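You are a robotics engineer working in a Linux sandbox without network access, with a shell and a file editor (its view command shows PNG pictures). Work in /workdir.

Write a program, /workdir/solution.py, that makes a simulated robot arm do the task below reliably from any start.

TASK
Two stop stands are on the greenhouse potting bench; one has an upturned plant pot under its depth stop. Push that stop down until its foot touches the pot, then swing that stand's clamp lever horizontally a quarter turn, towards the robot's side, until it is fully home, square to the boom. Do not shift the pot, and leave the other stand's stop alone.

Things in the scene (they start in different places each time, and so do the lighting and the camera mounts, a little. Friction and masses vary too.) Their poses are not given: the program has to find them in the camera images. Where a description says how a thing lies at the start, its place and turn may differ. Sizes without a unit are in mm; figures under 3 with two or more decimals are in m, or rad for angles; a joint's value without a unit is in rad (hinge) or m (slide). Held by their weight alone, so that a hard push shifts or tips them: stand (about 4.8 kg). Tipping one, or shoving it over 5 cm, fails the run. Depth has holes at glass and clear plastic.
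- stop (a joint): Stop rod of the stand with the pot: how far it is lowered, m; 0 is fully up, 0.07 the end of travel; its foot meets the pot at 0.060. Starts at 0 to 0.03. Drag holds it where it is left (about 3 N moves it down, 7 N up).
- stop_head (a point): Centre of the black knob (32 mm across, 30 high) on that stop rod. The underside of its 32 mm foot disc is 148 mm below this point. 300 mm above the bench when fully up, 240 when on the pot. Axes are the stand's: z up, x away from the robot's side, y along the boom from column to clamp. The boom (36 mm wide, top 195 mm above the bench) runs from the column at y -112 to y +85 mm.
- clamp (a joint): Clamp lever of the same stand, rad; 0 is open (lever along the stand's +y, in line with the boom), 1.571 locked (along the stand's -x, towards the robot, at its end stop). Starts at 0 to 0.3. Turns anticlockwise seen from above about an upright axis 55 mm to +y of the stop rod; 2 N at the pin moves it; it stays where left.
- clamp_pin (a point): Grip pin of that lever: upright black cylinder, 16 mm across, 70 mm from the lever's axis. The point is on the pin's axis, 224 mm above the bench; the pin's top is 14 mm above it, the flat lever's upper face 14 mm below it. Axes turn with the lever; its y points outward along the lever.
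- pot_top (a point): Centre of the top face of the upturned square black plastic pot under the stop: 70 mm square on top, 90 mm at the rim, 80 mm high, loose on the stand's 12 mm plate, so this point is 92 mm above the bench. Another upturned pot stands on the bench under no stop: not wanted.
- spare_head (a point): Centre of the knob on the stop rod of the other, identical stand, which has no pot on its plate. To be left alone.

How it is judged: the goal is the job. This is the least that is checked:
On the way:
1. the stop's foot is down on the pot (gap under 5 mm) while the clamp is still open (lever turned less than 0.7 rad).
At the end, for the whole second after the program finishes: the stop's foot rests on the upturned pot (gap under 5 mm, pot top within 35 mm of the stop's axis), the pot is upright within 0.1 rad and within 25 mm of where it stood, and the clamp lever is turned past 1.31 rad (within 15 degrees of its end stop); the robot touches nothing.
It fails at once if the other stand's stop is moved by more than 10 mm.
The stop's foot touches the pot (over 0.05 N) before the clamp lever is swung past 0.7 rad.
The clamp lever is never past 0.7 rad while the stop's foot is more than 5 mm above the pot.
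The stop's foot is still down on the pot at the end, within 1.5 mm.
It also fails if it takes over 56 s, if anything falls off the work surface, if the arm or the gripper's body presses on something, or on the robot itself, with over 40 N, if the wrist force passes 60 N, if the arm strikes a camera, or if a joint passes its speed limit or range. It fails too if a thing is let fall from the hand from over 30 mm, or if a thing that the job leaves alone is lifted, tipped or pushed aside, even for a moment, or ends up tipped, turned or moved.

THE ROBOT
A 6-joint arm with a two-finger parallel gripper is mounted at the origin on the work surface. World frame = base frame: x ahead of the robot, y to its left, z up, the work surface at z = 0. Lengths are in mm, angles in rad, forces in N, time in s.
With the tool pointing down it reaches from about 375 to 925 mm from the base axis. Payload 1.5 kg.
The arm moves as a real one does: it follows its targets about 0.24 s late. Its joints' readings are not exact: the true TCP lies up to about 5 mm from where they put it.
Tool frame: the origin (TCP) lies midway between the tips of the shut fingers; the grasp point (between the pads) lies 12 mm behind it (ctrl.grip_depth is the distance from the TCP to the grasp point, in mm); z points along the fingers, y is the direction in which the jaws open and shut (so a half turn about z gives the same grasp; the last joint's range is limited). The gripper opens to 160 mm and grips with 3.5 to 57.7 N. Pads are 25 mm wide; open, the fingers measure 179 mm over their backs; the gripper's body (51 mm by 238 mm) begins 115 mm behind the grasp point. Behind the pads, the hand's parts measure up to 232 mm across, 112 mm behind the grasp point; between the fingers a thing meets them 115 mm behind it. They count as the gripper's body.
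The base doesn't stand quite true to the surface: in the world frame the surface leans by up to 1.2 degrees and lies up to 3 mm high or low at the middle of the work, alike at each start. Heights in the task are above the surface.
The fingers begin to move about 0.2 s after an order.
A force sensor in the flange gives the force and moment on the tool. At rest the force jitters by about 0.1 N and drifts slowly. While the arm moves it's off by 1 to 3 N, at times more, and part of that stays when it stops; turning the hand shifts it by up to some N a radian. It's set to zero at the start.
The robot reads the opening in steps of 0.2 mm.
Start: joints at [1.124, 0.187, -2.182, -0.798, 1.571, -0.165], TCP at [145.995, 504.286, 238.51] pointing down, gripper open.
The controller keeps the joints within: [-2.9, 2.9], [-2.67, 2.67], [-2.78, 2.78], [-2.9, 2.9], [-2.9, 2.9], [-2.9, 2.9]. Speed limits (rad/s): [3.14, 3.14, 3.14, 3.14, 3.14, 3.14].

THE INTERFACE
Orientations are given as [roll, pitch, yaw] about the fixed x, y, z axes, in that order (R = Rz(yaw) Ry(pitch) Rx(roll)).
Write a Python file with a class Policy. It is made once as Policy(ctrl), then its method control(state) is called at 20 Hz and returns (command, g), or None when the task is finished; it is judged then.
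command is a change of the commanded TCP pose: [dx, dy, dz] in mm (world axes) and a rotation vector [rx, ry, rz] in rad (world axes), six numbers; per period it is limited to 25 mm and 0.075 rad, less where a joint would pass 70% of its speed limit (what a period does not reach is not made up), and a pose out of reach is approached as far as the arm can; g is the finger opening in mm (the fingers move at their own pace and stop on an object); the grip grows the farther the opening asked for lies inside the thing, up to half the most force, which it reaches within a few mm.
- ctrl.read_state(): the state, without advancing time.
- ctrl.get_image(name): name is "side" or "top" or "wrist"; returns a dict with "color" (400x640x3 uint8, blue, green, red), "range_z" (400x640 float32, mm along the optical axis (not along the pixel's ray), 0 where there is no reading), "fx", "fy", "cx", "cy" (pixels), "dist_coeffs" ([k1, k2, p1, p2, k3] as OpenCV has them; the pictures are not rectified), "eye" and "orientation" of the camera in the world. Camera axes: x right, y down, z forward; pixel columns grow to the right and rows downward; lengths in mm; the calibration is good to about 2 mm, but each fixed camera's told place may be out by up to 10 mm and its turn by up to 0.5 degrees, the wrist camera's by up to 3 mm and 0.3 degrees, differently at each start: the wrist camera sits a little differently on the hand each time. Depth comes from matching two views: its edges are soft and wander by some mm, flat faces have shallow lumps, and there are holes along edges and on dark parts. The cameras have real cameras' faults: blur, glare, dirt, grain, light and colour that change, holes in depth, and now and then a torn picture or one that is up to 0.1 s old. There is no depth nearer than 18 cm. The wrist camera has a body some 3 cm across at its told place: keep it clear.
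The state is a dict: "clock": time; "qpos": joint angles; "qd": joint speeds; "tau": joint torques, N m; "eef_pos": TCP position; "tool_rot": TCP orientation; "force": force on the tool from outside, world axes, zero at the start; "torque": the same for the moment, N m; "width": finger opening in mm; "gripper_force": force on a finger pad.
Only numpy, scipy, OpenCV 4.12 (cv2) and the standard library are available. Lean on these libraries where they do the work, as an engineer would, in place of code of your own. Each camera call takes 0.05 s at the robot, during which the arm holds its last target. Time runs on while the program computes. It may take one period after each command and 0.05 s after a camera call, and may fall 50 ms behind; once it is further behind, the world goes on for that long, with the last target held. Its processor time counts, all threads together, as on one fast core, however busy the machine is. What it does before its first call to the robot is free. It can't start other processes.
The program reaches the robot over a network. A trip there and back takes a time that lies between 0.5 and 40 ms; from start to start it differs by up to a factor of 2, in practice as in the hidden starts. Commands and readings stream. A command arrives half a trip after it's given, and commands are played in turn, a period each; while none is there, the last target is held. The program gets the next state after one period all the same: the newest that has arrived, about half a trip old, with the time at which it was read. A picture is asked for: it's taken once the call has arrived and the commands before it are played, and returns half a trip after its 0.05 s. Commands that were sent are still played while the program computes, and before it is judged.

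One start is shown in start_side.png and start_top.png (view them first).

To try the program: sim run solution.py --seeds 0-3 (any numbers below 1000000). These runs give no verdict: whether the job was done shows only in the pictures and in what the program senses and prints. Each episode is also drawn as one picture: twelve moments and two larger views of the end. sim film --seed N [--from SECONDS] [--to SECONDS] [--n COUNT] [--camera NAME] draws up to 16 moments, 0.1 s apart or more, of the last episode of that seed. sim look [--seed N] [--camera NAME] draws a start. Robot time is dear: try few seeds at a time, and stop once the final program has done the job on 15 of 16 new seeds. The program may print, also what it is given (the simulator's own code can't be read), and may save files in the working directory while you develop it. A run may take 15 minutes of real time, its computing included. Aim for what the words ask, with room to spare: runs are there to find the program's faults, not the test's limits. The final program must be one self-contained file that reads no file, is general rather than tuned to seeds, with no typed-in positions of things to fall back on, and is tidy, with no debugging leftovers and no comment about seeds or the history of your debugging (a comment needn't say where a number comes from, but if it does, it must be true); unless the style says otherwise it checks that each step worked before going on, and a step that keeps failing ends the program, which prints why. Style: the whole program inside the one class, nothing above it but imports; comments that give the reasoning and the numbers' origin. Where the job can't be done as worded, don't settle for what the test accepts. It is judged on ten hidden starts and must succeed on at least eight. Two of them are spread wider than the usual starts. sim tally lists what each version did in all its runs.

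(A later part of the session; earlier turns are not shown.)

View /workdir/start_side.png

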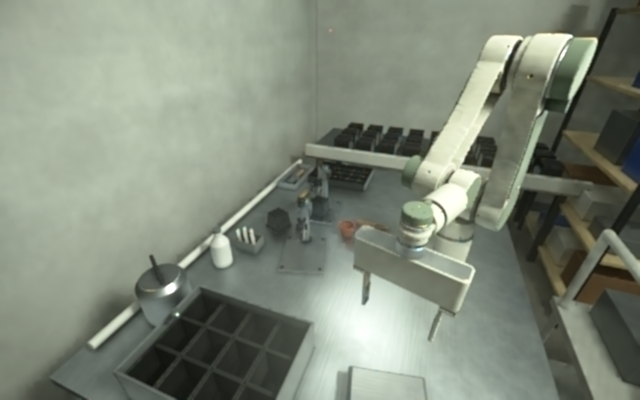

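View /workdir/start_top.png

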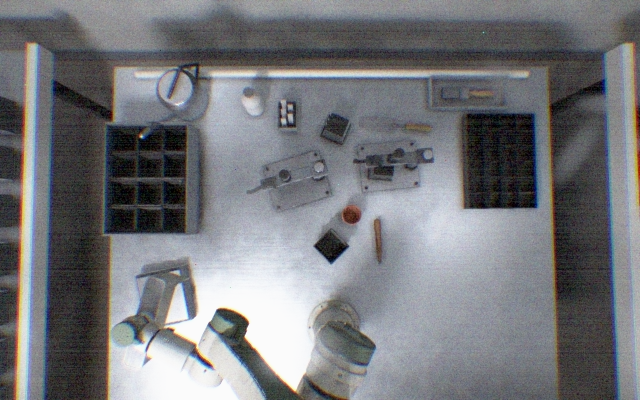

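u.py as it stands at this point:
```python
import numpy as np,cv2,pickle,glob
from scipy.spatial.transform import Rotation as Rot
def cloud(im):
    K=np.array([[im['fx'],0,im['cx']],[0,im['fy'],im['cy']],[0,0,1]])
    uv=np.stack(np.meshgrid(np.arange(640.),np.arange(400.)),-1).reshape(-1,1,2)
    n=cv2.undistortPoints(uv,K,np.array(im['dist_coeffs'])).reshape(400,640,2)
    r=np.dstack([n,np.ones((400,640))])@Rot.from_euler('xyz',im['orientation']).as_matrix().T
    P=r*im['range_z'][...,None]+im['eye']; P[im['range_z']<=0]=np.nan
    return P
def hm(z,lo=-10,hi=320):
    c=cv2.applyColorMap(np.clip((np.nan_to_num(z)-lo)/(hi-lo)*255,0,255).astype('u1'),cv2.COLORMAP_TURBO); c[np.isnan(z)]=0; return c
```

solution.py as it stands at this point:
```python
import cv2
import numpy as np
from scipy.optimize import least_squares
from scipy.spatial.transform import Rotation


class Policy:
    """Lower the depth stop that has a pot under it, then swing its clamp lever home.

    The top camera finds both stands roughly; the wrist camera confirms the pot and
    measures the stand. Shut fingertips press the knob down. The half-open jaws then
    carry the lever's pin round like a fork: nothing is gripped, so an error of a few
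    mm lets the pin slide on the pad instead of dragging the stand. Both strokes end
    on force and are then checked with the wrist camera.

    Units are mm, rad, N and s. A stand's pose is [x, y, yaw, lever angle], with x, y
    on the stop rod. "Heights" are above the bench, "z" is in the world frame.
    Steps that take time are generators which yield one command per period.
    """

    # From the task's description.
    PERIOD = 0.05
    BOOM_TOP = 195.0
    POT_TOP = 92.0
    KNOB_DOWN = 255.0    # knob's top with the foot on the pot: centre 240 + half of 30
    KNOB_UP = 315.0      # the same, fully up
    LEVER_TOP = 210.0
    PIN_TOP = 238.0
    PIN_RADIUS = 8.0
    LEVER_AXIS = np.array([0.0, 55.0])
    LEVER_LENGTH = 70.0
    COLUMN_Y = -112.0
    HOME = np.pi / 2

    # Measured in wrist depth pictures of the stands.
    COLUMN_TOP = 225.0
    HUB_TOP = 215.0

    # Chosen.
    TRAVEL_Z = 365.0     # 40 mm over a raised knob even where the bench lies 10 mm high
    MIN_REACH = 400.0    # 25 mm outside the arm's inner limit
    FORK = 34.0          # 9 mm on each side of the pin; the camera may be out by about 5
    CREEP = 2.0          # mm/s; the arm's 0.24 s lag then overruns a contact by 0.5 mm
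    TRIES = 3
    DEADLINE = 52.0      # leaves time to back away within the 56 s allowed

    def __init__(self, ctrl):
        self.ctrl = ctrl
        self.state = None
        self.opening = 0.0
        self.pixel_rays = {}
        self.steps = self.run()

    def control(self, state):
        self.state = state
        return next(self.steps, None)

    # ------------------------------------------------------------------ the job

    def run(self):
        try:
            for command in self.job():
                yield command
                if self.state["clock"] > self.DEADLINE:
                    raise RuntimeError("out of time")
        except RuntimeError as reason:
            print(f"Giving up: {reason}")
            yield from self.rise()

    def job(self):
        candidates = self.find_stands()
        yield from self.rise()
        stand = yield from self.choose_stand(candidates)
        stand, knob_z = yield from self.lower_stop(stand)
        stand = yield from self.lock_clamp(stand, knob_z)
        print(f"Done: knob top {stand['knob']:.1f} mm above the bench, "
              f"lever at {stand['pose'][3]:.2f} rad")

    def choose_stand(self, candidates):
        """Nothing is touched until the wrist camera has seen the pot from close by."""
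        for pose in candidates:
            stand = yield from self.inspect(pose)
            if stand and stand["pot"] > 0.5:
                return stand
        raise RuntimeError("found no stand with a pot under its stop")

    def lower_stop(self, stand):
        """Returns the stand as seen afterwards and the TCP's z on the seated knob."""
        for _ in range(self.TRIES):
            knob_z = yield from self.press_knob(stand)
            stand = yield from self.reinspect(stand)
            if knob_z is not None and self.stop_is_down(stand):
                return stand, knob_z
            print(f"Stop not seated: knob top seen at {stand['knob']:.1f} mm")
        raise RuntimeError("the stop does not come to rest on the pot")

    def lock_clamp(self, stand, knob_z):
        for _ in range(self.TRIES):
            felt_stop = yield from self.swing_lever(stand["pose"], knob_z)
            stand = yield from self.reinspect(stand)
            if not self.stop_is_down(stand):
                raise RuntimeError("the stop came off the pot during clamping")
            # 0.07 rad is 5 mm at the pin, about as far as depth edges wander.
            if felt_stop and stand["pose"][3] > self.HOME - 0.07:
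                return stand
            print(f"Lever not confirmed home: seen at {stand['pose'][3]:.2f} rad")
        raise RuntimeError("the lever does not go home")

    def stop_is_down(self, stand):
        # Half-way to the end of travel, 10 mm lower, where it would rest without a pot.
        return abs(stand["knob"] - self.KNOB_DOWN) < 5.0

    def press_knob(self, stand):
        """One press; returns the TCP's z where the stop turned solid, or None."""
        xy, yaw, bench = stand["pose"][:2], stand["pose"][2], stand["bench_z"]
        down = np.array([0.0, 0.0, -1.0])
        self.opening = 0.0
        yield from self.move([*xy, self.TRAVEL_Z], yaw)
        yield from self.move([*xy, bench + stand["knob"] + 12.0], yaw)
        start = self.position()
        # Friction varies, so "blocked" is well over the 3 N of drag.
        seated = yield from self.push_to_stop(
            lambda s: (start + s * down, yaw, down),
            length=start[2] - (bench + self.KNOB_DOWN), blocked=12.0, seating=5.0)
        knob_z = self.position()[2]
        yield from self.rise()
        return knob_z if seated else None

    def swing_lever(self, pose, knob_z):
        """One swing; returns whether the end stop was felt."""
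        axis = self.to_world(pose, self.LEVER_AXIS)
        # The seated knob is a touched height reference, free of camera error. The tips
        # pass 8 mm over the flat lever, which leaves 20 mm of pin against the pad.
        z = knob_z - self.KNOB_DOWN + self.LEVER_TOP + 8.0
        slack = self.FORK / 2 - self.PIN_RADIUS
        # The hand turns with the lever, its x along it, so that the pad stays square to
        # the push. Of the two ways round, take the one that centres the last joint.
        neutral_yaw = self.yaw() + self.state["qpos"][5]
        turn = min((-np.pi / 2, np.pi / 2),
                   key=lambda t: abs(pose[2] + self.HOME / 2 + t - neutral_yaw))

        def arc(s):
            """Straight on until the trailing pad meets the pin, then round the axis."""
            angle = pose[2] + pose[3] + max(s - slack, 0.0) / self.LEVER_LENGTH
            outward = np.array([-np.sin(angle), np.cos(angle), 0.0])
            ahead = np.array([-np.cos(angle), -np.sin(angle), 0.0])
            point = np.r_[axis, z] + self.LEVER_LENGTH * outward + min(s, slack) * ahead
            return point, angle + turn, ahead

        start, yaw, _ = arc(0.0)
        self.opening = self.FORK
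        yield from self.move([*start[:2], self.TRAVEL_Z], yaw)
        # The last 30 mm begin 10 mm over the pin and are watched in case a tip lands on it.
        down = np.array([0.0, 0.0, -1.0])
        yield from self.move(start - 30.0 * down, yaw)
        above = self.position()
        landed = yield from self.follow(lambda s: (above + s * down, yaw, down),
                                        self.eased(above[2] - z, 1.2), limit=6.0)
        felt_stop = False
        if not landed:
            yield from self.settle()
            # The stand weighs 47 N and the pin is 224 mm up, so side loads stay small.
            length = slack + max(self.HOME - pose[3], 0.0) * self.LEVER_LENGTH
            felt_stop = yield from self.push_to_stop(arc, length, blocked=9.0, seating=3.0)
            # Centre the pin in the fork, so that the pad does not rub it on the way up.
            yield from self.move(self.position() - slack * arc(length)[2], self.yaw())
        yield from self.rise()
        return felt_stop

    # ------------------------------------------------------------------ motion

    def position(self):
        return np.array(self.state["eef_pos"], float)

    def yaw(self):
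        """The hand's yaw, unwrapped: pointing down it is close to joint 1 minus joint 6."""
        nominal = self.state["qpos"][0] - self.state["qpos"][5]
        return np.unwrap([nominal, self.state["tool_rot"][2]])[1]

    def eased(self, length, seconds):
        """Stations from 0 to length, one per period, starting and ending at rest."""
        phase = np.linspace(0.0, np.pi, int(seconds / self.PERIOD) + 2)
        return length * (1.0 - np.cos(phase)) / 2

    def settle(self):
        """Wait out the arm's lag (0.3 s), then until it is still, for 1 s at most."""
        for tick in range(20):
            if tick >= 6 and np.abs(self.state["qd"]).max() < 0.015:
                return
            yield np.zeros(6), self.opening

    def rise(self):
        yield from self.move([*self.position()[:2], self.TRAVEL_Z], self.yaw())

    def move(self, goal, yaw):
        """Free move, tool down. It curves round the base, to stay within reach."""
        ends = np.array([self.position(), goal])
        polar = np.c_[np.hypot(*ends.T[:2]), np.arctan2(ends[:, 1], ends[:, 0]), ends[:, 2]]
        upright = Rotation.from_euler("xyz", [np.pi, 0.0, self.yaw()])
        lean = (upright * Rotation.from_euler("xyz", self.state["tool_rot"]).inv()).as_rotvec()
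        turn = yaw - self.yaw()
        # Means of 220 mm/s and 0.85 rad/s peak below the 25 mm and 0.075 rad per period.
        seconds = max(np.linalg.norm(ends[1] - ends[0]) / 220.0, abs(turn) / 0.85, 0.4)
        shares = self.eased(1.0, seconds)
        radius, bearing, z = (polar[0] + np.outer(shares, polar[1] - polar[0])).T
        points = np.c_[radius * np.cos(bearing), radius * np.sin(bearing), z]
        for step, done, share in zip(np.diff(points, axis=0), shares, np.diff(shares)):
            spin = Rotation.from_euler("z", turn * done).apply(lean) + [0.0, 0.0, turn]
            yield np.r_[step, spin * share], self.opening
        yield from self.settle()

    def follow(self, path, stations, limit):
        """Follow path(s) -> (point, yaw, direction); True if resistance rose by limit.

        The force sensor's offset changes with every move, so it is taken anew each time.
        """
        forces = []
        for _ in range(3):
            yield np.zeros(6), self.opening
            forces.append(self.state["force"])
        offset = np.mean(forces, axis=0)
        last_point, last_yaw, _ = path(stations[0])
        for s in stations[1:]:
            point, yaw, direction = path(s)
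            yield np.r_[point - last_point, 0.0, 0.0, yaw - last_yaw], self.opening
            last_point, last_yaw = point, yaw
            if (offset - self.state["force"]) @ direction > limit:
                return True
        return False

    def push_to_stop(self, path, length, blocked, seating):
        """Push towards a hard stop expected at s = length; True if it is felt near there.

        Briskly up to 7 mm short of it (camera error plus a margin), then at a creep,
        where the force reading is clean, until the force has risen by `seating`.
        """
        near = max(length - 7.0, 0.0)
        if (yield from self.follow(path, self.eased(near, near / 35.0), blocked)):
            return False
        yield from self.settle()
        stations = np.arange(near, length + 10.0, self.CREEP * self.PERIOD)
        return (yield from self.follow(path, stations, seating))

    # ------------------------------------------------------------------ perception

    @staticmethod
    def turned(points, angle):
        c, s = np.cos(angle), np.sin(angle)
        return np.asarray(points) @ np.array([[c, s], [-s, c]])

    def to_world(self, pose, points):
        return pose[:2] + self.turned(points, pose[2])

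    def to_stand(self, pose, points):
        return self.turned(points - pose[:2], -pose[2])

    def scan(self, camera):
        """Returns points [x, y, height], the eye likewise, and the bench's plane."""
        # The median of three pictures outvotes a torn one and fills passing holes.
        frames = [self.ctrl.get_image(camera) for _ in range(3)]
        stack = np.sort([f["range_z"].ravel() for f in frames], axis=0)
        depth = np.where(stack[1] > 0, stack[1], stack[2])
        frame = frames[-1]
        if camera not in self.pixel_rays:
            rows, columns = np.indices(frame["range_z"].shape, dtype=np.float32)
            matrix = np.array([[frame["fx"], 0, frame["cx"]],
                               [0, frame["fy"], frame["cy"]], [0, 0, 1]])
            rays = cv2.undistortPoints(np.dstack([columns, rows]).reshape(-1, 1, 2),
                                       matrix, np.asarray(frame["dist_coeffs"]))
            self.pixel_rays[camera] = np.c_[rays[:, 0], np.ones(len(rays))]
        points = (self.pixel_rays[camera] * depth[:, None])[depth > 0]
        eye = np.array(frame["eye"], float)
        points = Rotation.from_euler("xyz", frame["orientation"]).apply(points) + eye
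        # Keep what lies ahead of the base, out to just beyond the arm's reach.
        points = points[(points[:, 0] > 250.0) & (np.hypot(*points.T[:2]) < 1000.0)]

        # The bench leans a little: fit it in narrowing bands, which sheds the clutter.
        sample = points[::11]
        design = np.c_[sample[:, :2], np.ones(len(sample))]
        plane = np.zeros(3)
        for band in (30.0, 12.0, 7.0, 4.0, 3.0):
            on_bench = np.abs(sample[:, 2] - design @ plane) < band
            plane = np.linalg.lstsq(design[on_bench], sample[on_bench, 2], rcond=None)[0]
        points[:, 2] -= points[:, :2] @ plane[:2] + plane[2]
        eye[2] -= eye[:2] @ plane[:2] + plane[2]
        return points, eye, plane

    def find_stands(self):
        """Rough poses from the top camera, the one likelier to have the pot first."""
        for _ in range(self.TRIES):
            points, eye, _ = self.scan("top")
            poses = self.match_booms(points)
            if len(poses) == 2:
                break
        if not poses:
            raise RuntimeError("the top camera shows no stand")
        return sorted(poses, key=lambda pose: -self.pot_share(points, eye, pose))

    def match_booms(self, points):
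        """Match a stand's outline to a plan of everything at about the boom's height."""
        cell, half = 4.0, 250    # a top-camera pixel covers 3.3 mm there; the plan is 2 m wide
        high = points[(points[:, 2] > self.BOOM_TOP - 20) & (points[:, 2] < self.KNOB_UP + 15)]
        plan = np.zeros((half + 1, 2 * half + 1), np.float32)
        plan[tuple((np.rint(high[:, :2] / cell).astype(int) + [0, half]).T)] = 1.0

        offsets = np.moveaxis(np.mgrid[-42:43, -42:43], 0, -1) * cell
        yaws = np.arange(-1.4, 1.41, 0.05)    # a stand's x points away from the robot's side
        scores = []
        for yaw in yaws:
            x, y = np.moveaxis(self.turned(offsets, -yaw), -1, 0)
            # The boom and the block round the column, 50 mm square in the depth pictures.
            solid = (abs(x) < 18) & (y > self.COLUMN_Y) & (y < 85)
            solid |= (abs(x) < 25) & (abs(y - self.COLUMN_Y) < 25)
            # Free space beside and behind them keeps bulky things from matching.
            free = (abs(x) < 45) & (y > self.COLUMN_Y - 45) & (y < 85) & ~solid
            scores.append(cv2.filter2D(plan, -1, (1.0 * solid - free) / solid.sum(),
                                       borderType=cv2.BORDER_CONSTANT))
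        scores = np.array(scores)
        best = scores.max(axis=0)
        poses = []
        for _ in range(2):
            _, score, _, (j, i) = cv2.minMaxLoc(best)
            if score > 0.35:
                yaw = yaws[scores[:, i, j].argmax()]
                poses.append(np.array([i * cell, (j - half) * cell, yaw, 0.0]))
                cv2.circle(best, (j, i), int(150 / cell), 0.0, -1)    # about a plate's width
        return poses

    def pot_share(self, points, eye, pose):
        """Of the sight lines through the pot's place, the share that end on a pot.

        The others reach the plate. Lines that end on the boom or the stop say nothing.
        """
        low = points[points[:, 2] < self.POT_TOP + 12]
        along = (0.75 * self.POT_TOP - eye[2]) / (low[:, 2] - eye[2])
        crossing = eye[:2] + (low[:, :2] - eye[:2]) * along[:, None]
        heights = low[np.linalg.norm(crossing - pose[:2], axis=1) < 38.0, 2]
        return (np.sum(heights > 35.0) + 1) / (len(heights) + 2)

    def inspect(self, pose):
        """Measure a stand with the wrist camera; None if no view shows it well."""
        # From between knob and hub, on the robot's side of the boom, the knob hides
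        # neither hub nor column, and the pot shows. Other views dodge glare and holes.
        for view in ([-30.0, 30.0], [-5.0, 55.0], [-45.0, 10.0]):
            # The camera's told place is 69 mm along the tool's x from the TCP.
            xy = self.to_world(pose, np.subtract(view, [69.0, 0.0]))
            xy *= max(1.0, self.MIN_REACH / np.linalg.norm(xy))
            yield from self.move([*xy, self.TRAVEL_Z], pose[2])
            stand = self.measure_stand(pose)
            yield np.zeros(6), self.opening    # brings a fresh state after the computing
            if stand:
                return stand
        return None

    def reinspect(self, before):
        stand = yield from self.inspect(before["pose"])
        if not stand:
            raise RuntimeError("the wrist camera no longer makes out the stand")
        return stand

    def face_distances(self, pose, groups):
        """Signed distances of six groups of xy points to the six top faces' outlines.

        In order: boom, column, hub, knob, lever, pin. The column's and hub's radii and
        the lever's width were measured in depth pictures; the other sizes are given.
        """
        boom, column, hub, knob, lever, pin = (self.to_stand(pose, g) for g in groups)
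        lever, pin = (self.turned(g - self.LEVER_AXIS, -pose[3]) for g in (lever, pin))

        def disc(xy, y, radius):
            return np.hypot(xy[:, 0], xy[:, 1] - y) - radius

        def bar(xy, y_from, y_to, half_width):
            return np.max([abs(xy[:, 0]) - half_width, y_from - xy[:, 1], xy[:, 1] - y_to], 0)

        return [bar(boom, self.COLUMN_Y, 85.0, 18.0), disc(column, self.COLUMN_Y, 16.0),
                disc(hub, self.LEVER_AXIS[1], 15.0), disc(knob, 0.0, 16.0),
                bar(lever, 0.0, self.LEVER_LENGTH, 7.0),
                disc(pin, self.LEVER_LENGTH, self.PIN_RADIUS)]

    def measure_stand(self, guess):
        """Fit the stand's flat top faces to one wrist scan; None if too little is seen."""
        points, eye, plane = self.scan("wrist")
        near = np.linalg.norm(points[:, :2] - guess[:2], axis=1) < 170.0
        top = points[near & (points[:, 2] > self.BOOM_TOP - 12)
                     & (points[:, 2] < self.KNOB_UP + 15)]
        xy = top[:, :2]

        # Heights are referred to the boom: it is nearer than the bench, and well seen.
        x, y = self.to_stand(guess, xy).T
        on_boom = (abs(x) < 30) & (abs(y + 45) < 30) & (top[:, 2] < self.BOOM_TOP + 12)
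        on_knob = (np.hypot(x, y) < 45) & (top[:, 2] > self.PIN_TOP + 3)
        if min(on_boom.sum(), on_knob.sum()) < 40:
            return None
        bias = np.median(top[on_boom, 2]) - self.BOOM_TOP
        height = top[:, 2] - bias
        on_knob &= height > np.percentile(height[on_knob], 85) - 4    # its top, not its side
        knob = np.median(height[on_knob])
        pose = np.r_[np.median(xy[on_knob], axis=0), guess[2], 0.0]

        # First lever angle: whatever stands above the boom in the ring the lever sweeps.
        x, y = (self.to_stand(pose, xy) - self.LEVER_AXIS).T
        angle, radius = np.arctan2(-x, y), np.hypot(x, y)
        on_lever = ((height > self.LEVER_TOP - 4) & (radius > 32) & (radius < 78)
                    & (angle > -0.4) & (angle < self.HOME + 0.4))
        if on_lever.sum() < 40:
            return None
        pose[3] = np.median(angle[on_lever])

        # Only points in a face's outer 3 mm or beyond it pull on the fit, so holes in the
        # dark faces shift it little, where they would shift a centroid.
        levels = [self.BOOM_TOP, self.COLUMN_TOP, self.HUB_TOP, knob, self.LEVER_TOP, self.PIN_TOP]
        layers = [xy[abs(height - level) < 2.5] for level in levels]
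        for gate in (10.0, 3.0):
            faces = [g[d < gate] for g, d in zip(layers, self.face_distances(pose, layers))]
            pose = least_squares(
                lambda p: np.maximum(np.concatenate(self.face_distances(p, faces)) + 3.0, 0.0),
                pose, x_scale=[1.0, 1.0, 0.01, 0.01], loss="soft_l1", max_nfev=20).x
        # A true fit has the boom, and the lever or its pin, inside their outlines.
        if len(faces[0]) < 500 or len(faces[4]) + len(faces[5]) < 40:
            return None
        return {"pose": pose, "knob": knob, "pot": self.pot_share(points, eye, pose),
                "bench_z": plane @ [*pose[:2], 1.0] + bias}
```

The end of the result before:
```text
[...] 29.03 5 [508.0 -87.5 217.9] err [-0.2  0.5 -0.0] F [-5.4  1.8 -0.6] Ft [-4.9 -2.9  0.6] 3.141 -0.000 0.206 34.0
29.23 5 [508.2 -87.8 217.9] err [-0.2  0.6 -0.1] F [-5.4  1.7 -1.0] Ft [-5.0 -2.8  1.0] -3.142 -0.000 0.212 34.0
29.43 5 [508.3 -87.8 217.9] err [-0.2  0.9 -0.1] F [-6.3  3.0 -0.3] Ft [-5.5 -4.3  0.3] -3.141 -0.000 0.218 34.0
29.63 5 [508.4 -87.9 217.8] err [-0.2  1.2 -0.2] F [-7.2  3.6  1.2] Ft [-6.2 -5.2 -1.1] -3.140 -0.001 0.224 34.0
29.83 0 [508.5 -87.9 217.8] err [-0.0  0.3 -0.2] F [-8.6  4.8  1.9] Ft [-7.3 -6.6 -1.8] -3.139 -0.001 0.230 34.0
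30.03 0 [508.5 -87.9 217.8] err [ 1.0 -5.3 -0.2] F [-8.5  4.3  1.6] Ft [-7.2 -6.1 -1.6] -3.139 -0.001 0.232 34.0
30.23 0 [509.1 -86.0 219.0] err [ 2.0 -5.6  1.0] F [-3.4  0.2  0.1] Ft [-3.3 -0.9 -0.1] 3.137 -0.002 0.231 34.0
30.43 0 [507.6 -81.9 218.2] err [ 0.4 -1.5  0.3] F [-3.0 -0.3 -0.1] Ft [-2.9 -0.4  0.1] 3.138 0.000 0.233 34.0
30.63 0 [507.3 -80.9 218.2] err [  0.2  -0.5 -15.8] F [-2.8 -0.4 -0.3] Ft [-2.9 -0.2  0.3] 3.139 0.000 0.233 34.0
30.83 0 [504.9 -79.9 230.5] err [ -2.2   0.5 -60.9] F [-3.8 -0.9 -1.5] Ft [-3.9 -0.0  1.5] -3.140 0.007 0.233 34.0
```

```bash
cd /workdir; python3 - <<'E'
s=open('solution.py').read()
s=s.replace("CREEP = 2.0          # mm/s; the arm's 0.24 s lag then overruns a contact by 0.5 mm","CREEP = 3.0          # mm/s; the arm's 0.24 s lag then overruns a contact by 0.7 mm")
s=s.replace("up to 7 mm short","up to 8 mm short").replace("length - 7.0","length - 8.0").replace("length + 10.0","length + 12.0")
open('solution.py','w').write(s)
E
cat solution.py tail.txt > dev.py; sim run dev.py --seeds 5-6;  sim run dev.py --seeds 10-13
```

```text
seed 5: ran (30.2 s, 0.44 s of it while the program computed)
  peaks (forces smoothed over 0.04 s; joint_speed as a share of its limit): {'wrist_N': 13.34, 'joint_speed': 0.5}
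  printed:
    5.6 (array([ 422.883, -267.832,   -0.011,    0.26 ]), array([285.736,   0.856,  -3.439]))
     follow 1 9.1 False [ 424.358 -267.924  263.553] [1.37  1.115 3.342] q6 -0.73
     follow 2 11.8 True [ 424.194 -268.42   253.039] [-1.433  0.368  9.444] q6 -0.73
    14.0 (array([ 422.981, -267.318,   -0.01 ,    0.262]), array([254.905,   0.889,  -3.409]))
     follow 3 18.9 False [ 406.416 -144.333  218.291] [ 2.805 -3.642  0.038] q6 0.78
     follow 4 22.0 False [ 353.195 -208.51   214.617] [ 4.105  0.179 -1.245] q6 -0.59
     follow 5 25.7 True [ 354.014 -220.48   214.651] [0.492 4.27  1.492] q6 -0.77
    28.7 (array([ 423.071, -267.254,   -0.01 ,    1.578]), array([254.875,   0.874,  -3.372]))
    Done: knob top 254.9 mm above the bench, lever at 1.58 rad
seed 6: ran (29.52 s, 0.38 s of it while the program computed)
  peaks (forces smoothed over 0.04 s; joint_speed as a share of its limit): {'wrist_N': 11.6, 'joint_speed': 0.46}
  printed:
    4.0 (array([493.941, 172.654,   0.231,   0.239]), array([285.526,   0.999,   8.809]))
     follow 1 7.5 False [495.188 172.769 275.931] [ 0.141 -2.462  2.884] q6 -0.06
     follow 2 11.3 True [495.161 172.366 261.701] [-0.989 -1.798  8.885] q6 -0.06
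    13.4 (array([493.712, 173.245,   0.232,   0.239]), array([254.898,   0.998,   8.892]))
     follow 3 18.3 False [449.468 289.352 226.949] [-0.59  -6.598  0.24 ] q6 1.51
     follow 4 21.5 False [412.553 213.014 224.493] [ 2.442 -0.741 -0.525] q6 0.21
     follow 5 25.1 True [414.939 202.451 223.302] [ 1.905  2.228 -1.828] q6 0.02
    28.0 (array([493.626, 172.953,   0.234,   1.575]), array([254.906,   0.998,   8.824]))
    Done: knob top 254.9 mm above the bench, lever at 1.57 rad
seed 5 drawn, picture: /workdir/pics/film_16_5.png
seed 6 drawn, picture: /workdir/pics/film_16_6.png
2 run
seed 10: ran (30.96 s, 0.4 s of it while the program computed)
  peaks (forces smoothed over 0.04 s; joint_speed as a share of its limit): {'wrist_N': 10.06, 'joint_speed': 0.46}
  printed:
    5.4 (array([ 531.1  , -206.089,   -0.372,    0.238]), array([295.627,   0.998,  -3.477]))
     follow 1 9.1 False [ 531.996 -206.439  262.797] [1.152 3.056 3.052] q6 -0.15
     follow 2 11.5 True [ 531.847 -207.192  254.432] [0.679 2.964 7.856] q6 -0.15
    13.6 (array([ 531.306, -205.264,   -0.37 ,    0.239]), array([255.102,   0.998,  -3.501]))
     follow 3 18.5 False [560.538 -84.402 219.623] [ 2.957 -0.754 -0.274] q6 1.40
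     follow 4 21.7 False [ 486.64  -126.46   216.843] [ 3.568  1.925 -1.278] q6 0.09
     follow 5 26.5 True [ 482.229 -139.844  216.058] [ 5.583  5.243 -1.566] q6 -0.15
    29.4 (array([ 531.233, -205.179,   -0.369,    1.579]), array([255.115,   0.998,  -3.544]))
    Done: knob top 255.1 mm above the bench, lever at 1.58 rad
seed 11: ran (33.27 s, 0.33 s of it while the program computed)
  peaks (forces smoothed over 0.04 s; joint_speed as a share of its limit): {'wrist_N': 11.97, 'joint_speed': 0.43}
  printed:
    4.5 (array([495.885, 145.777,  -0.672,   0.04 ]), array([306.422,   0.999,   5.564]))
     follow 1 8.5 False [497.05  144.999 271.473] [-0.468  4.891  2.879] q6 0.79
     follow 2 11.5 True [496.884 144.462 261.163] [-3.898  2.672  9.09 ] q6 0.79
    13.7 (array([495.925, 146.493,  -0.671,   0.032]), array([254.822,   0.998,   5.532]))
     follow 3 18.8 False [572.137 245.533 226.383] [-0.792  0.366  0.711] q6 -0.67
     follow 4 22.4 False [476.453 235.187 224.545] [3.692 0.868 0.631] q6 -2.03
     follow 5 25.6 True [470.138 226.973 222.891] [ 4.571  4.669 -2.587] q6 -2.18
    31.7 (array([495.324, 146.12 ,  -0.665,   1.581]), array([254.804,   0.998,   5.55 ]))
    Done: knob top 254.8 mm above the bench, lever at 1.58 rad
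seed 12: ran (30.43 s, 0.45 s of it while the program computed)
  peaks (forces smoothed over 0.04 s; joint_speed as a share of its limit): {'wrist_N': 11.65, 'joint_speed': 0.46}
  printed:
    3.9 (array([516.966, 295.216,   0.578,   0.119]), array([297.005,   0.923,  10.573]))
     follow 1 7.7 False [518.173 295.766 277.102] [-0.425  2.148  3.326] q6 -0.20
     follow 2 11.3 True [518.068 295.16  264.254] [-4.355  0.897  9.068] q6 -0.21
    13.5 (array([516.7  , 295.68 ,   0.577,   0.124]), array([255.043,   0.931,  10.624]))
     follow 3 18.4 False [441.51  395.488 229.401] [0.966 1.304 0.377] q6 1.46
     follow 4 21.8 False [426.367 305.294 226.384] [-0.946  2.709 -1.14 ] q6 0.02
     follow 5 26.0 True [433.819 295.467 225.885] [-2.674  6.105  1.294] q6 -0.18
    28.9 (array([516.565, 295.469,   0.579,   1.578]), array([254.98 ,   0.93 ,  10.499]))
    Done: knob top 255.0 mm above the bench, lever at 1.58 rad
seed 13: ran (31.37 s, 0.62 s of it while the program computed)
  peaks (forces smoothed over 0.04 s; joint_speed as a share of its limit): {'wrist_N': 11.6, 'joint_speed': 0.48}
  printed:
    5.5 (array([ 507.342, -139.632,    0.013,    0.237]), array([301.506,   0.807,   2.973]))
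     follow 1 9.3 False [ 508.503 -139.873  268.718] [1.243 4.107 3.106] q6 -0.45
     follow 2 13.2 True [ 508.207 -140.541  255.613] [0.355 3.793 9.228] q6 -0.45
    15.3 (array([ 507.094, -139.32 ,    0.017,    0.232]), array([254.82 ,   0.874,   2.83 ]))
     follow 3 20.2 False [489.118 -16.237 220.835] [4.383 0.746 0.419] q6 1.11
     follow 4 23.4 False [435.965 -82.864 218.071] [ 3.459  3.229 -0.447] q6 -0.25
     follow 5 26.8 True [436.617 -92.8   217.202] [2.296 6.886 1.266] q6 -0.42
    29.8 (array([ 507.208, -139.431,    0.018,    1.576]), array([254.86 ,   0.866,   2.875]))
    Done: knob top 254.9 mm above the bench, lever at 1.58 rad
seed 10 drawn, picture: /workdir/pics/film_20_10.png
seed 11 drawn, picture: /workdir/pics/film_20_11.png
seed 12 drawn, picture: /workdir/pics/film_20_12.png
seed 13 drawn, picture: /workdir/pics/film_20_13.png
4 run
```

```bash
cd /workdir; cat > chk.py <<'E'
from u import *
import sys
from solution import Policy
np.set_printoptions(precision=1,suppress=True,linewidth=200)
for fn in sorted(glob.glob('d/r*'))[-int(sys.argv[1]):]:
    L,sc=pickle.load(open(fn,'rb'));p=Policy(None)
    p.scan=lambda c:sc[0];S=p.find_stands();o=[];ref=None
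    for s in (sc[1],sc[-1]):
        p.scan=lambda c:s;m=p.measure_stand(S[0]);ref=m['pose'] if ref is None else ref;P=s[0]
        q=p.to_stand(ref,P[:,:2]);k=(abs(P[:,2]-92)<3)&(abs(q).max(1)<55)
        sp=P[(np.linalg.norm(P[:,:2]-S[1][:2],axis=1)<45)&(P[:,2]>260)&(P[:,2]<325),2]
        o.append(np.r_[m['pose'][:2],m['pose'][2]*1000,np.percentile(q[k,0],3),np.percentile(q[k,1],[3,97]).mean(),np.percentile(sp,85) if len(sp)>100 else np.nan])
    F=np.array([l[0]['force'] for l in L]);T=np.array([l[2] for l in L]);i=np.where(T==T.max())[0][-1]
    print(ref[:2],'d stand,mrad,pot,spare',o[1]-o[0],'side peak %.1f'%np.linalg.norm(F[i-3:i+8,:2]-F[i+14:i+17,:2].mean(0),axis=1).max())
E
python3 chk.py 7; sim film --seed 11 --from 17 --to 27 --n 12 --camera wrist
```

```text
[ 584.  -119.5] d stand,mrad,pot,spare [ 0.1  0.8 -2.9 -0.1 -1.3  nan] side peak 7.5
[ 422.9 -267.8] d stand,mrad,pot,spare [ 0.2  0.6  1.3 -0.2 -0.3  nan] side peak 7.8
[493.9 172.7] d stand,mrad,pot,spare [-0.3  0.3  3.5 -0.1  0.   nan] side peak 5.8
[517.  295.2] d stand,mrad,pot,spare [-0.4  0.3  1.1  0.4 -0.9  nan] side peak 6.3
[ 507.3 -139.6] d stand,mrad,pot,spare [-0.1  0.2  4.9 -0.3 -1.7  nan] side peak 6.2
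[495.9 145.8] d stand,mrad,pot,spare [-0.6  0.3  7.4 -1.1 -0.7  nan] side peak 6.4
[ 531.1 -206.1] d stand,mrad,pot,spare [ 0.1  0.9  2.9 -0.1 -1.1  nan] side peak 6.2
picture: /workdir/pics/part_0_11.png
```

View /workdir/pics/part_0_11.png

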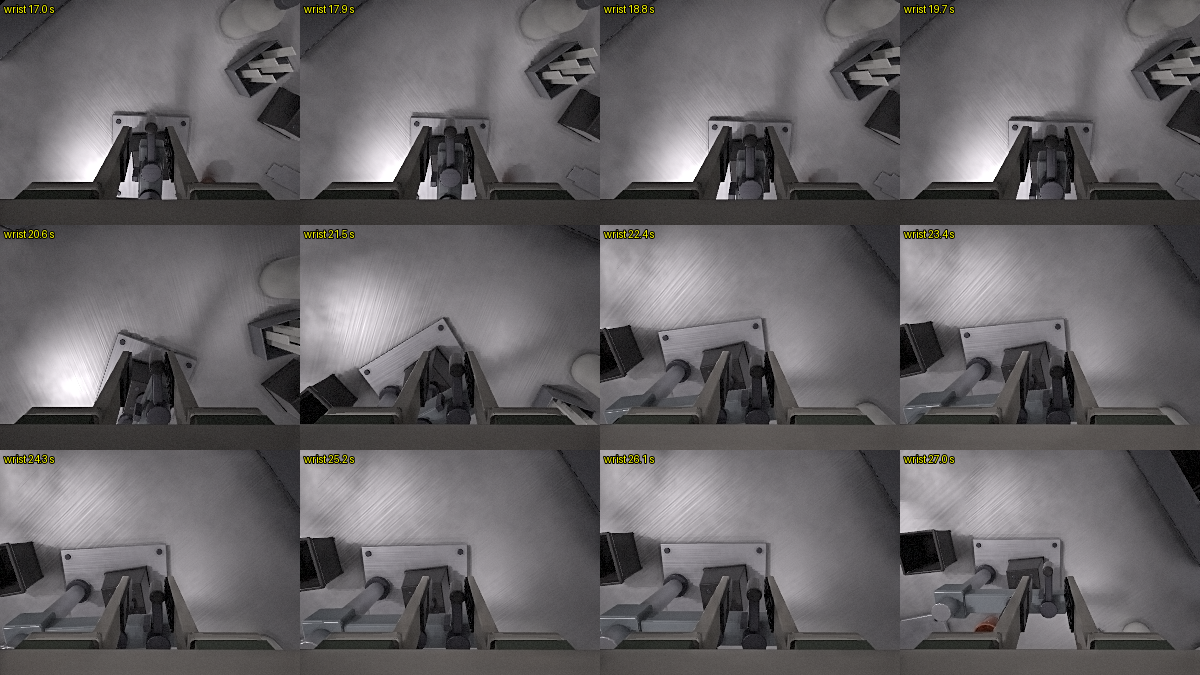

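```bash
cd /workdir; python3 - <<'E'
s=open('solution.py').read()
def r(a,b):
    global s
    assert a in s,a
    s=s.replace(a,b)
r("""        # pass 8 mm over the flat lever, which leaves 20 mm of pin against the pad.
        z = knob_z - self.KNOB_DOWN + self.LEVER_TOP + 8.0""","""        # pass 10 mm over the flat lever (the bench's lean takes up to 3 mm of that),
        # which leaves 18 mm of pin against the pad.
        z = knob_z - self.KNOB_DOWN + self.LEVER_TOP + 10.0""")
r("""            # 0.07 rad is 5 mm at the pin, about as far as depth edges wander.
            if felt_stop and stand["pose"][3] > self.HOME - 0.07:""","""            # 0.04 rad is 3 mm at the pin, an allowance for wandering depth edges.
            if felt_stop and stand["pose"][3] > self.HOME - 0.04:""")
r("""        # Half-way to the end of travel, 10 mm lower, where it would rest without a pot.
        return abs(stand["knob"] - self.KNOB_DOWN) < 5.0""","""        # Allows for lumps in the depth. With no pot under it, it would rest 10 mm lower.
        return abs(stand["knob"] - self.KNOB_DOWN) < 2.5""")
r("""            # The stand weighs 47 N and the pin is 224 mm up, so side loads stay small.
            length = slack + max(self.HOME - pose[3], 0.0) * self.LEVER_LENGTH
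""","""            length = slack + max(self.HOME - pose[3], 0.0) * self.LEVER_LENGTH
            # Only 47 N of weight hold the stand against a push 224 mm up: keep it light.
""")
r("True if it is felt near there.","True if a stop was felt.")
r("""until the force has risen by `seating`.
""","""until the force has risen by `seating`.
        Whether it was the right stop is for the camera to say afterwards.
""")
r("""blocked)):
            return False""","""blocked)):
            return True""")
r("# about a plate's width","# no other stand fits here")
r("the plan is 2 m wide","plan: 1 m by 2 m")
open('solution.py','w').write(s)
E
cat solution.py tail.txt - > dev2.py <<'E'
    def find_stands(s):
        s.cands=super().find_stands()[::-1]; return s.cands
    def push_to_stop(s,path,length,blocked,seating):
        if seating<4 and not hasattr(s,'once'):
            s.once=1; yield from s.follow(path,s.eased(length-15,2.5),blocked); yield from s.settle(); return True
        return (yield from super().push_to_stop(path,length,blocked,seating))
    def job(s):
        yield from super().job(); yield from s.inspect(s.cands[0])
E
sim run dev2.py --seeds 1
```

```text
seed 1: ran (43.55 s, 0.53 s of it while the program computed)
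  peaks (forces smoothed over 0.04 s; joint_speed as a share of its limit): {'wrist_N': 10.39, 'joint_speed': 0.48}
  printed:
    4.1 (array([545.787, 177.519,   0.074,   0.17 ]), array([289.744,   0.037,   6.554]))
    6.3 (array([ 584.026, -119.382,    0.174,    0.179]), array([313.172,   0.916,   0.85 ]))
     follow 1 10.5 False [ 585.178 -119.179  266.265] [-3.222  2.484  3.144] q6 -0.52
     follow 2 13.5 True [ 584.859 -119.545  256.213] [-5.126  2.712  8.183] q6 -0.52
    15.7 (array([ 584.133, -118.712,    0.173,    0.184]), array([254.959,   0.927,   0.84 ]))
     follow 3 20.6 False [550.264   1.35  223.177] [-5.454  3.749  0.111] q6 1.06
     follow 4 23.6 False [503.936 -66.768 220.186] [-3.926  2.364 -1.401] q6 -0.22
    27.1 (array([ 584.319, -118.537,    0.172,    1.328]), array([255.027,   0.92 ,   0.777]))
    Lever not confirmed home: seen at 1.33 rad
     follow 5 30.9 False [505.435 -58.868 223.438] [-4.539  0.439  0.347] q6 -0.22
     follow 6 31.9 False [504.661 -69.207 219.455] [-4.179  0.738 -0.562] q6 -0.28
     follow 7 36.9 True [509.202 -87.798 219.762] [-9.271  4.644  2.586] q6 -0.58
    39.8 (array([ 584.158, -118.615,    0.175,    1.569]), array([254.981,   0.926,   0.682]))
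    Done: knob top 255.0 mm above the bench, lever at 1.57 rad
    42.0 (array([545.702, 178.021,   0.074,   0.17 ]), array([289.696,   0.033,   6.587]))
seed 1 drawn, picture: /workdir/pics/film_21_1.png
1 run
```

```bash
cd /workdir; sim run solution.py --seeds 100-107
```

```text
seed 100: ran (30.41 s, 0.58 s of it while the program computed)
  peaks (forces smoothed over 0.04 s; joint_speed as a share of its limit): {'wrist_N': 11.49, 'joint_speed': 0.44}
  printed:
    Done: knob top 254.8 mm above the bench, lever at 1.57 rad
seed 101: ran (32.32 s, 0.75 s of it while the program computed)
  peaks (forces smoothed over 0.04 s; joint_speed as a share of its limit): {'wrist_N': 12.73, 'joint_speed': 0.49}
  printed:
    Done: knob top 254.7 mm above the bench, lever at 1.58 rad
seed 102: ran (28.17 s, 0.26 s of it while the program computed)
  peaks (forces smoothed over 0.04 s; joint_speed as a share of its limit): {'wrist_N': 10.88, 'joint_speed': 0.45}
  printed:
    Done: knob top 254.9 mm above the bench, lever at 1.57 rad
seed 103: ran (31.11 s, 0.5 s of it while the program computed)
  peaks (forces smoothed over 0.04 s; joint_speed as a share of its limit): {'wrist_N': 12.58, 'joint_speed': 0.46}
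  printed:
    Done: knob top 254.8 mm above the bench, lever at 1.58 rad
seed 104: ran (30.52 s, 0.41 s of it while the program computed)
  peaks (forces smoothed over 0.04 s; joint_speed as a share of its limit): {'wrist_N': 10.56, 'joint_speed': 0.42}
  printed:
    Done: knob top 254.8 mm above the bench, lever at 1.58 rad
seed 105: ran (29.51 s, 0.32 s of it while the program computed)
  peaks (forces smoothed over 0.04 s; joint_speed as a share of its limit): {'wrist_N': 10.48, 'joint_speed': 0.43}
  printed:
    Done: knob top 254.8 mm above the bench, lever at 1.58 rad
seed 106: ran (32.3 s, 0.48 s of it while the program computed)
  peaks (forces smoothed over 0.04 s; joint_speed as a share of its limit): {'wrist_N': 11.28, 'joint_speed': 0.46}
  printed:
    Done: knob top 255.1 mm above the bench, lever at 1.58 rad
seed 107: ran (30.18 s, 0.77 s of it while the program computed)
  peaks (forces smoothed over 0.04 s; joint_speed as a share of its limit): {'wrist_N': 10.64, 'joint_speed': 0.44}
  printed:
    Done: knob top 254.6 mm above the bench, lever at 1.58 rad
seed 100 drawn, picture: /workdir/pics/film_29_100.png
seed 101 drawn, picture: /workdir/pics/film_29_101.png
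seed 102 drawn, picture: /workdir/pics/film_29_102.png
seed 103 drawn, picture: /workdir/pics/film_29_103.png
seed 104 drawn, picture: /workdir/pics/film_29_104.png
seed 105 drawn, picture: /workdir/pics/film_29_105.png
seed 106 drawn, picture: /workdir/pics/film_29_106.png
seed 107 drawn, picture: /workdir/pics/film_29_107.png
8 run
```

```bash
cd /workdir; sim run solution.py --seeds 108-115 | grep -v drawn; sim tally; python3 -c "
import cv2,glob,numpy as np
T=[cv2.convertScaleAbs(cv2.imread(glob.glob(f'pics/film_*_{s}.png')[0])[675:935,100:560],alpha=1.5) for s in range(100,116)]
cv2.imwrite('m.png',np.vstack([np.hstack(T[i:i+4]) for i in range(0,16,4)]))"
```

View /workdir/m.png

```text
seed 108: ran (28.95 s, 0.42 s of it while the program computed)
  peaks (forces smoothed over 0.04 s; joint_speed as a share of its limit): {'wrist_N': 12.53, 'joint_speed': 0.41}
  printed:
    Done: knob top 255.2 mm above the bench, lever at 1.58 rad
seed 109: ran (30.91 s, 0.47 s of it while the program computed)
  peaks (forces smoothed over 0.04 s; joint_speed as a share of its limit): {'wrist_N': 12.63, 'joint_speed': 0.48}
  printed:
    Done: knob top 254.8 mm above the bench, lever at 1.58 rad
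seed 110: ran (32.26 s, 0.41 s of it while the program computed)
  peaks (forces smoothed over 0.04 s; joint_speed as a share of its limit): {'wrist_N': 12.46, 'joint_speed': 0.49}
  printed:
    Done: knob top 254.9 mm above the bench, lever at 1.58 rad
seed 111: ran (31.0 s, 0.38 s of it while the program computed)
  peaks (forces smoothed over 0.04 s; joint_speed as a share of its limit): {'wrist_N': 11.03, 'joint_speed': 0.45}
  printed:
    Done: knob top 254.9 mm above the bench, lever at 1.58 rad
seed 112: ran (29.07 s, 0.3 s of it while the program computed)
  peaks (forces smoothed over 0.04 s; joint_speed as a share of its limit): {'wrist_N': 10.7, 'joint_speed': 0.4}
  printed:
    Done: knob top 254.8 mm above the bench, lever at 1.58 rad
seed 113: ran (31.6 s, 0.6 s of it while the program computed)
  peaks (forces smoothed over 0.04 s; joint_speed as a share of its limit): {'wrist_N': 10.98, 'joint_speed': 0.48}
  printed:
    Done: knob top 254.9 mm above the bench, lever at 1.58 rad
seed 114: ran (31.17 s, 0.49 s of it while the program computed)
  peaks (forces smoothed over 0.04 s; joint_speed as a share of its limit): {'wrist_N': 10.98, 'joint_speed': 0.46}
  printed:
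    Done: knob top 255.1 mm above the bench, lever at 1.58 rad
seed 115: ran (31.25 s, 0.45 s of it while the program computed)
  peaks (forces smoothed over 0.04 s; joint_speed as a share of its limit): {'wrist_N': 10.67, 'joint_speed': 0.47}
  printed:
    Done: knob top 254.8 mm above the bench, lever at 1.58 rad
8 run
version 1, g0.py: 1 runs, on seeds 1; peak wrist force 2 N, highest fall 0 mm, largest shift of a thing to be left alone 0 mm
version 2, g1.py: 12 runs, on seeds 2-13; peak wrist force 0 N, highest fall 0 mm, largest shift of a thing to be left alone 0 mm
version 3, dev.py: 1 runs, on seeds 1; peak wrist force 9 N, highest fall 0 mm, largest shift of a thing to be left alone 0 mm
version 4, dev.py: 6 runs, on seeds 5-6,10-13; peak wrist force 13 N, highest fall 0 mm, largest shift of a thing to be left alone 1 mm
version 5, dev2.py: 1 runs, on seeds 1; peak wrist force 10 N, highest fall 0 mm, largest shift of a thing to be left alone 0 mm
version 6, solution.py as it stands: 16 runs, on seeds 100-115; peak wrist force 13 N, highest fall 0 mm, largest shift of a thing to be left alone 1 mm
```

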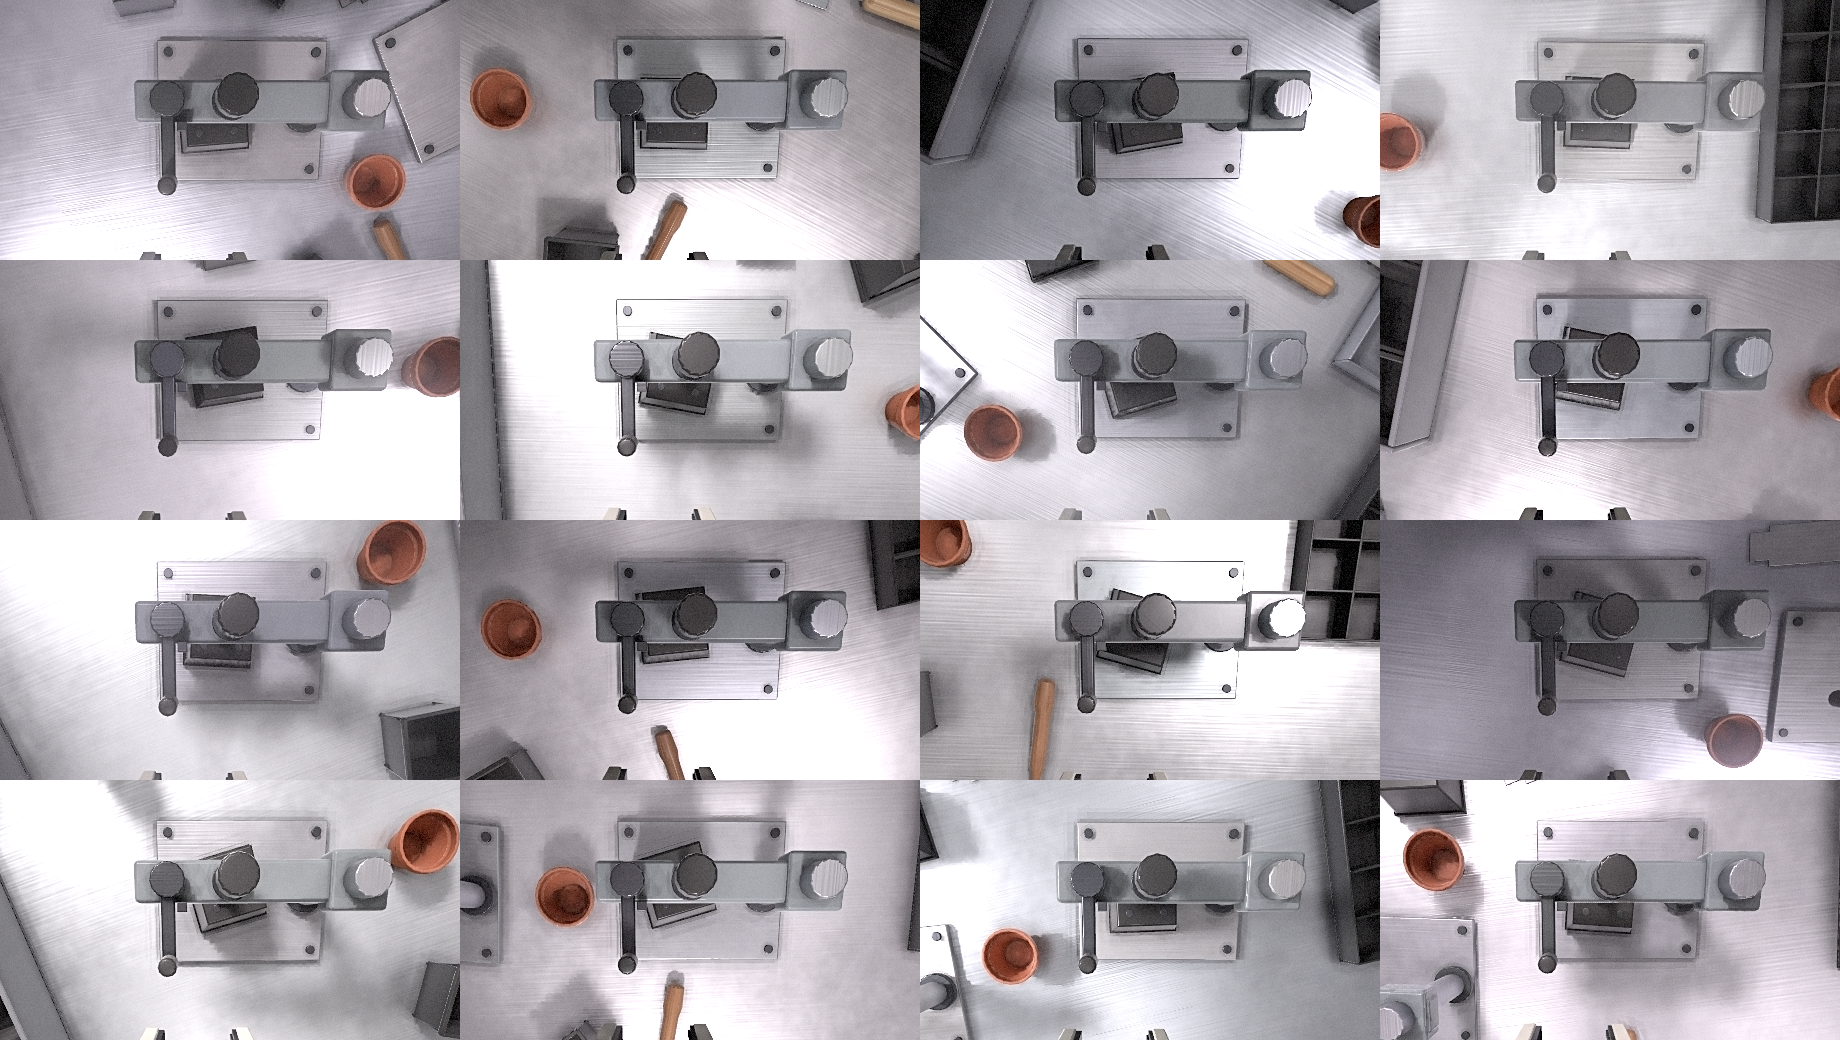

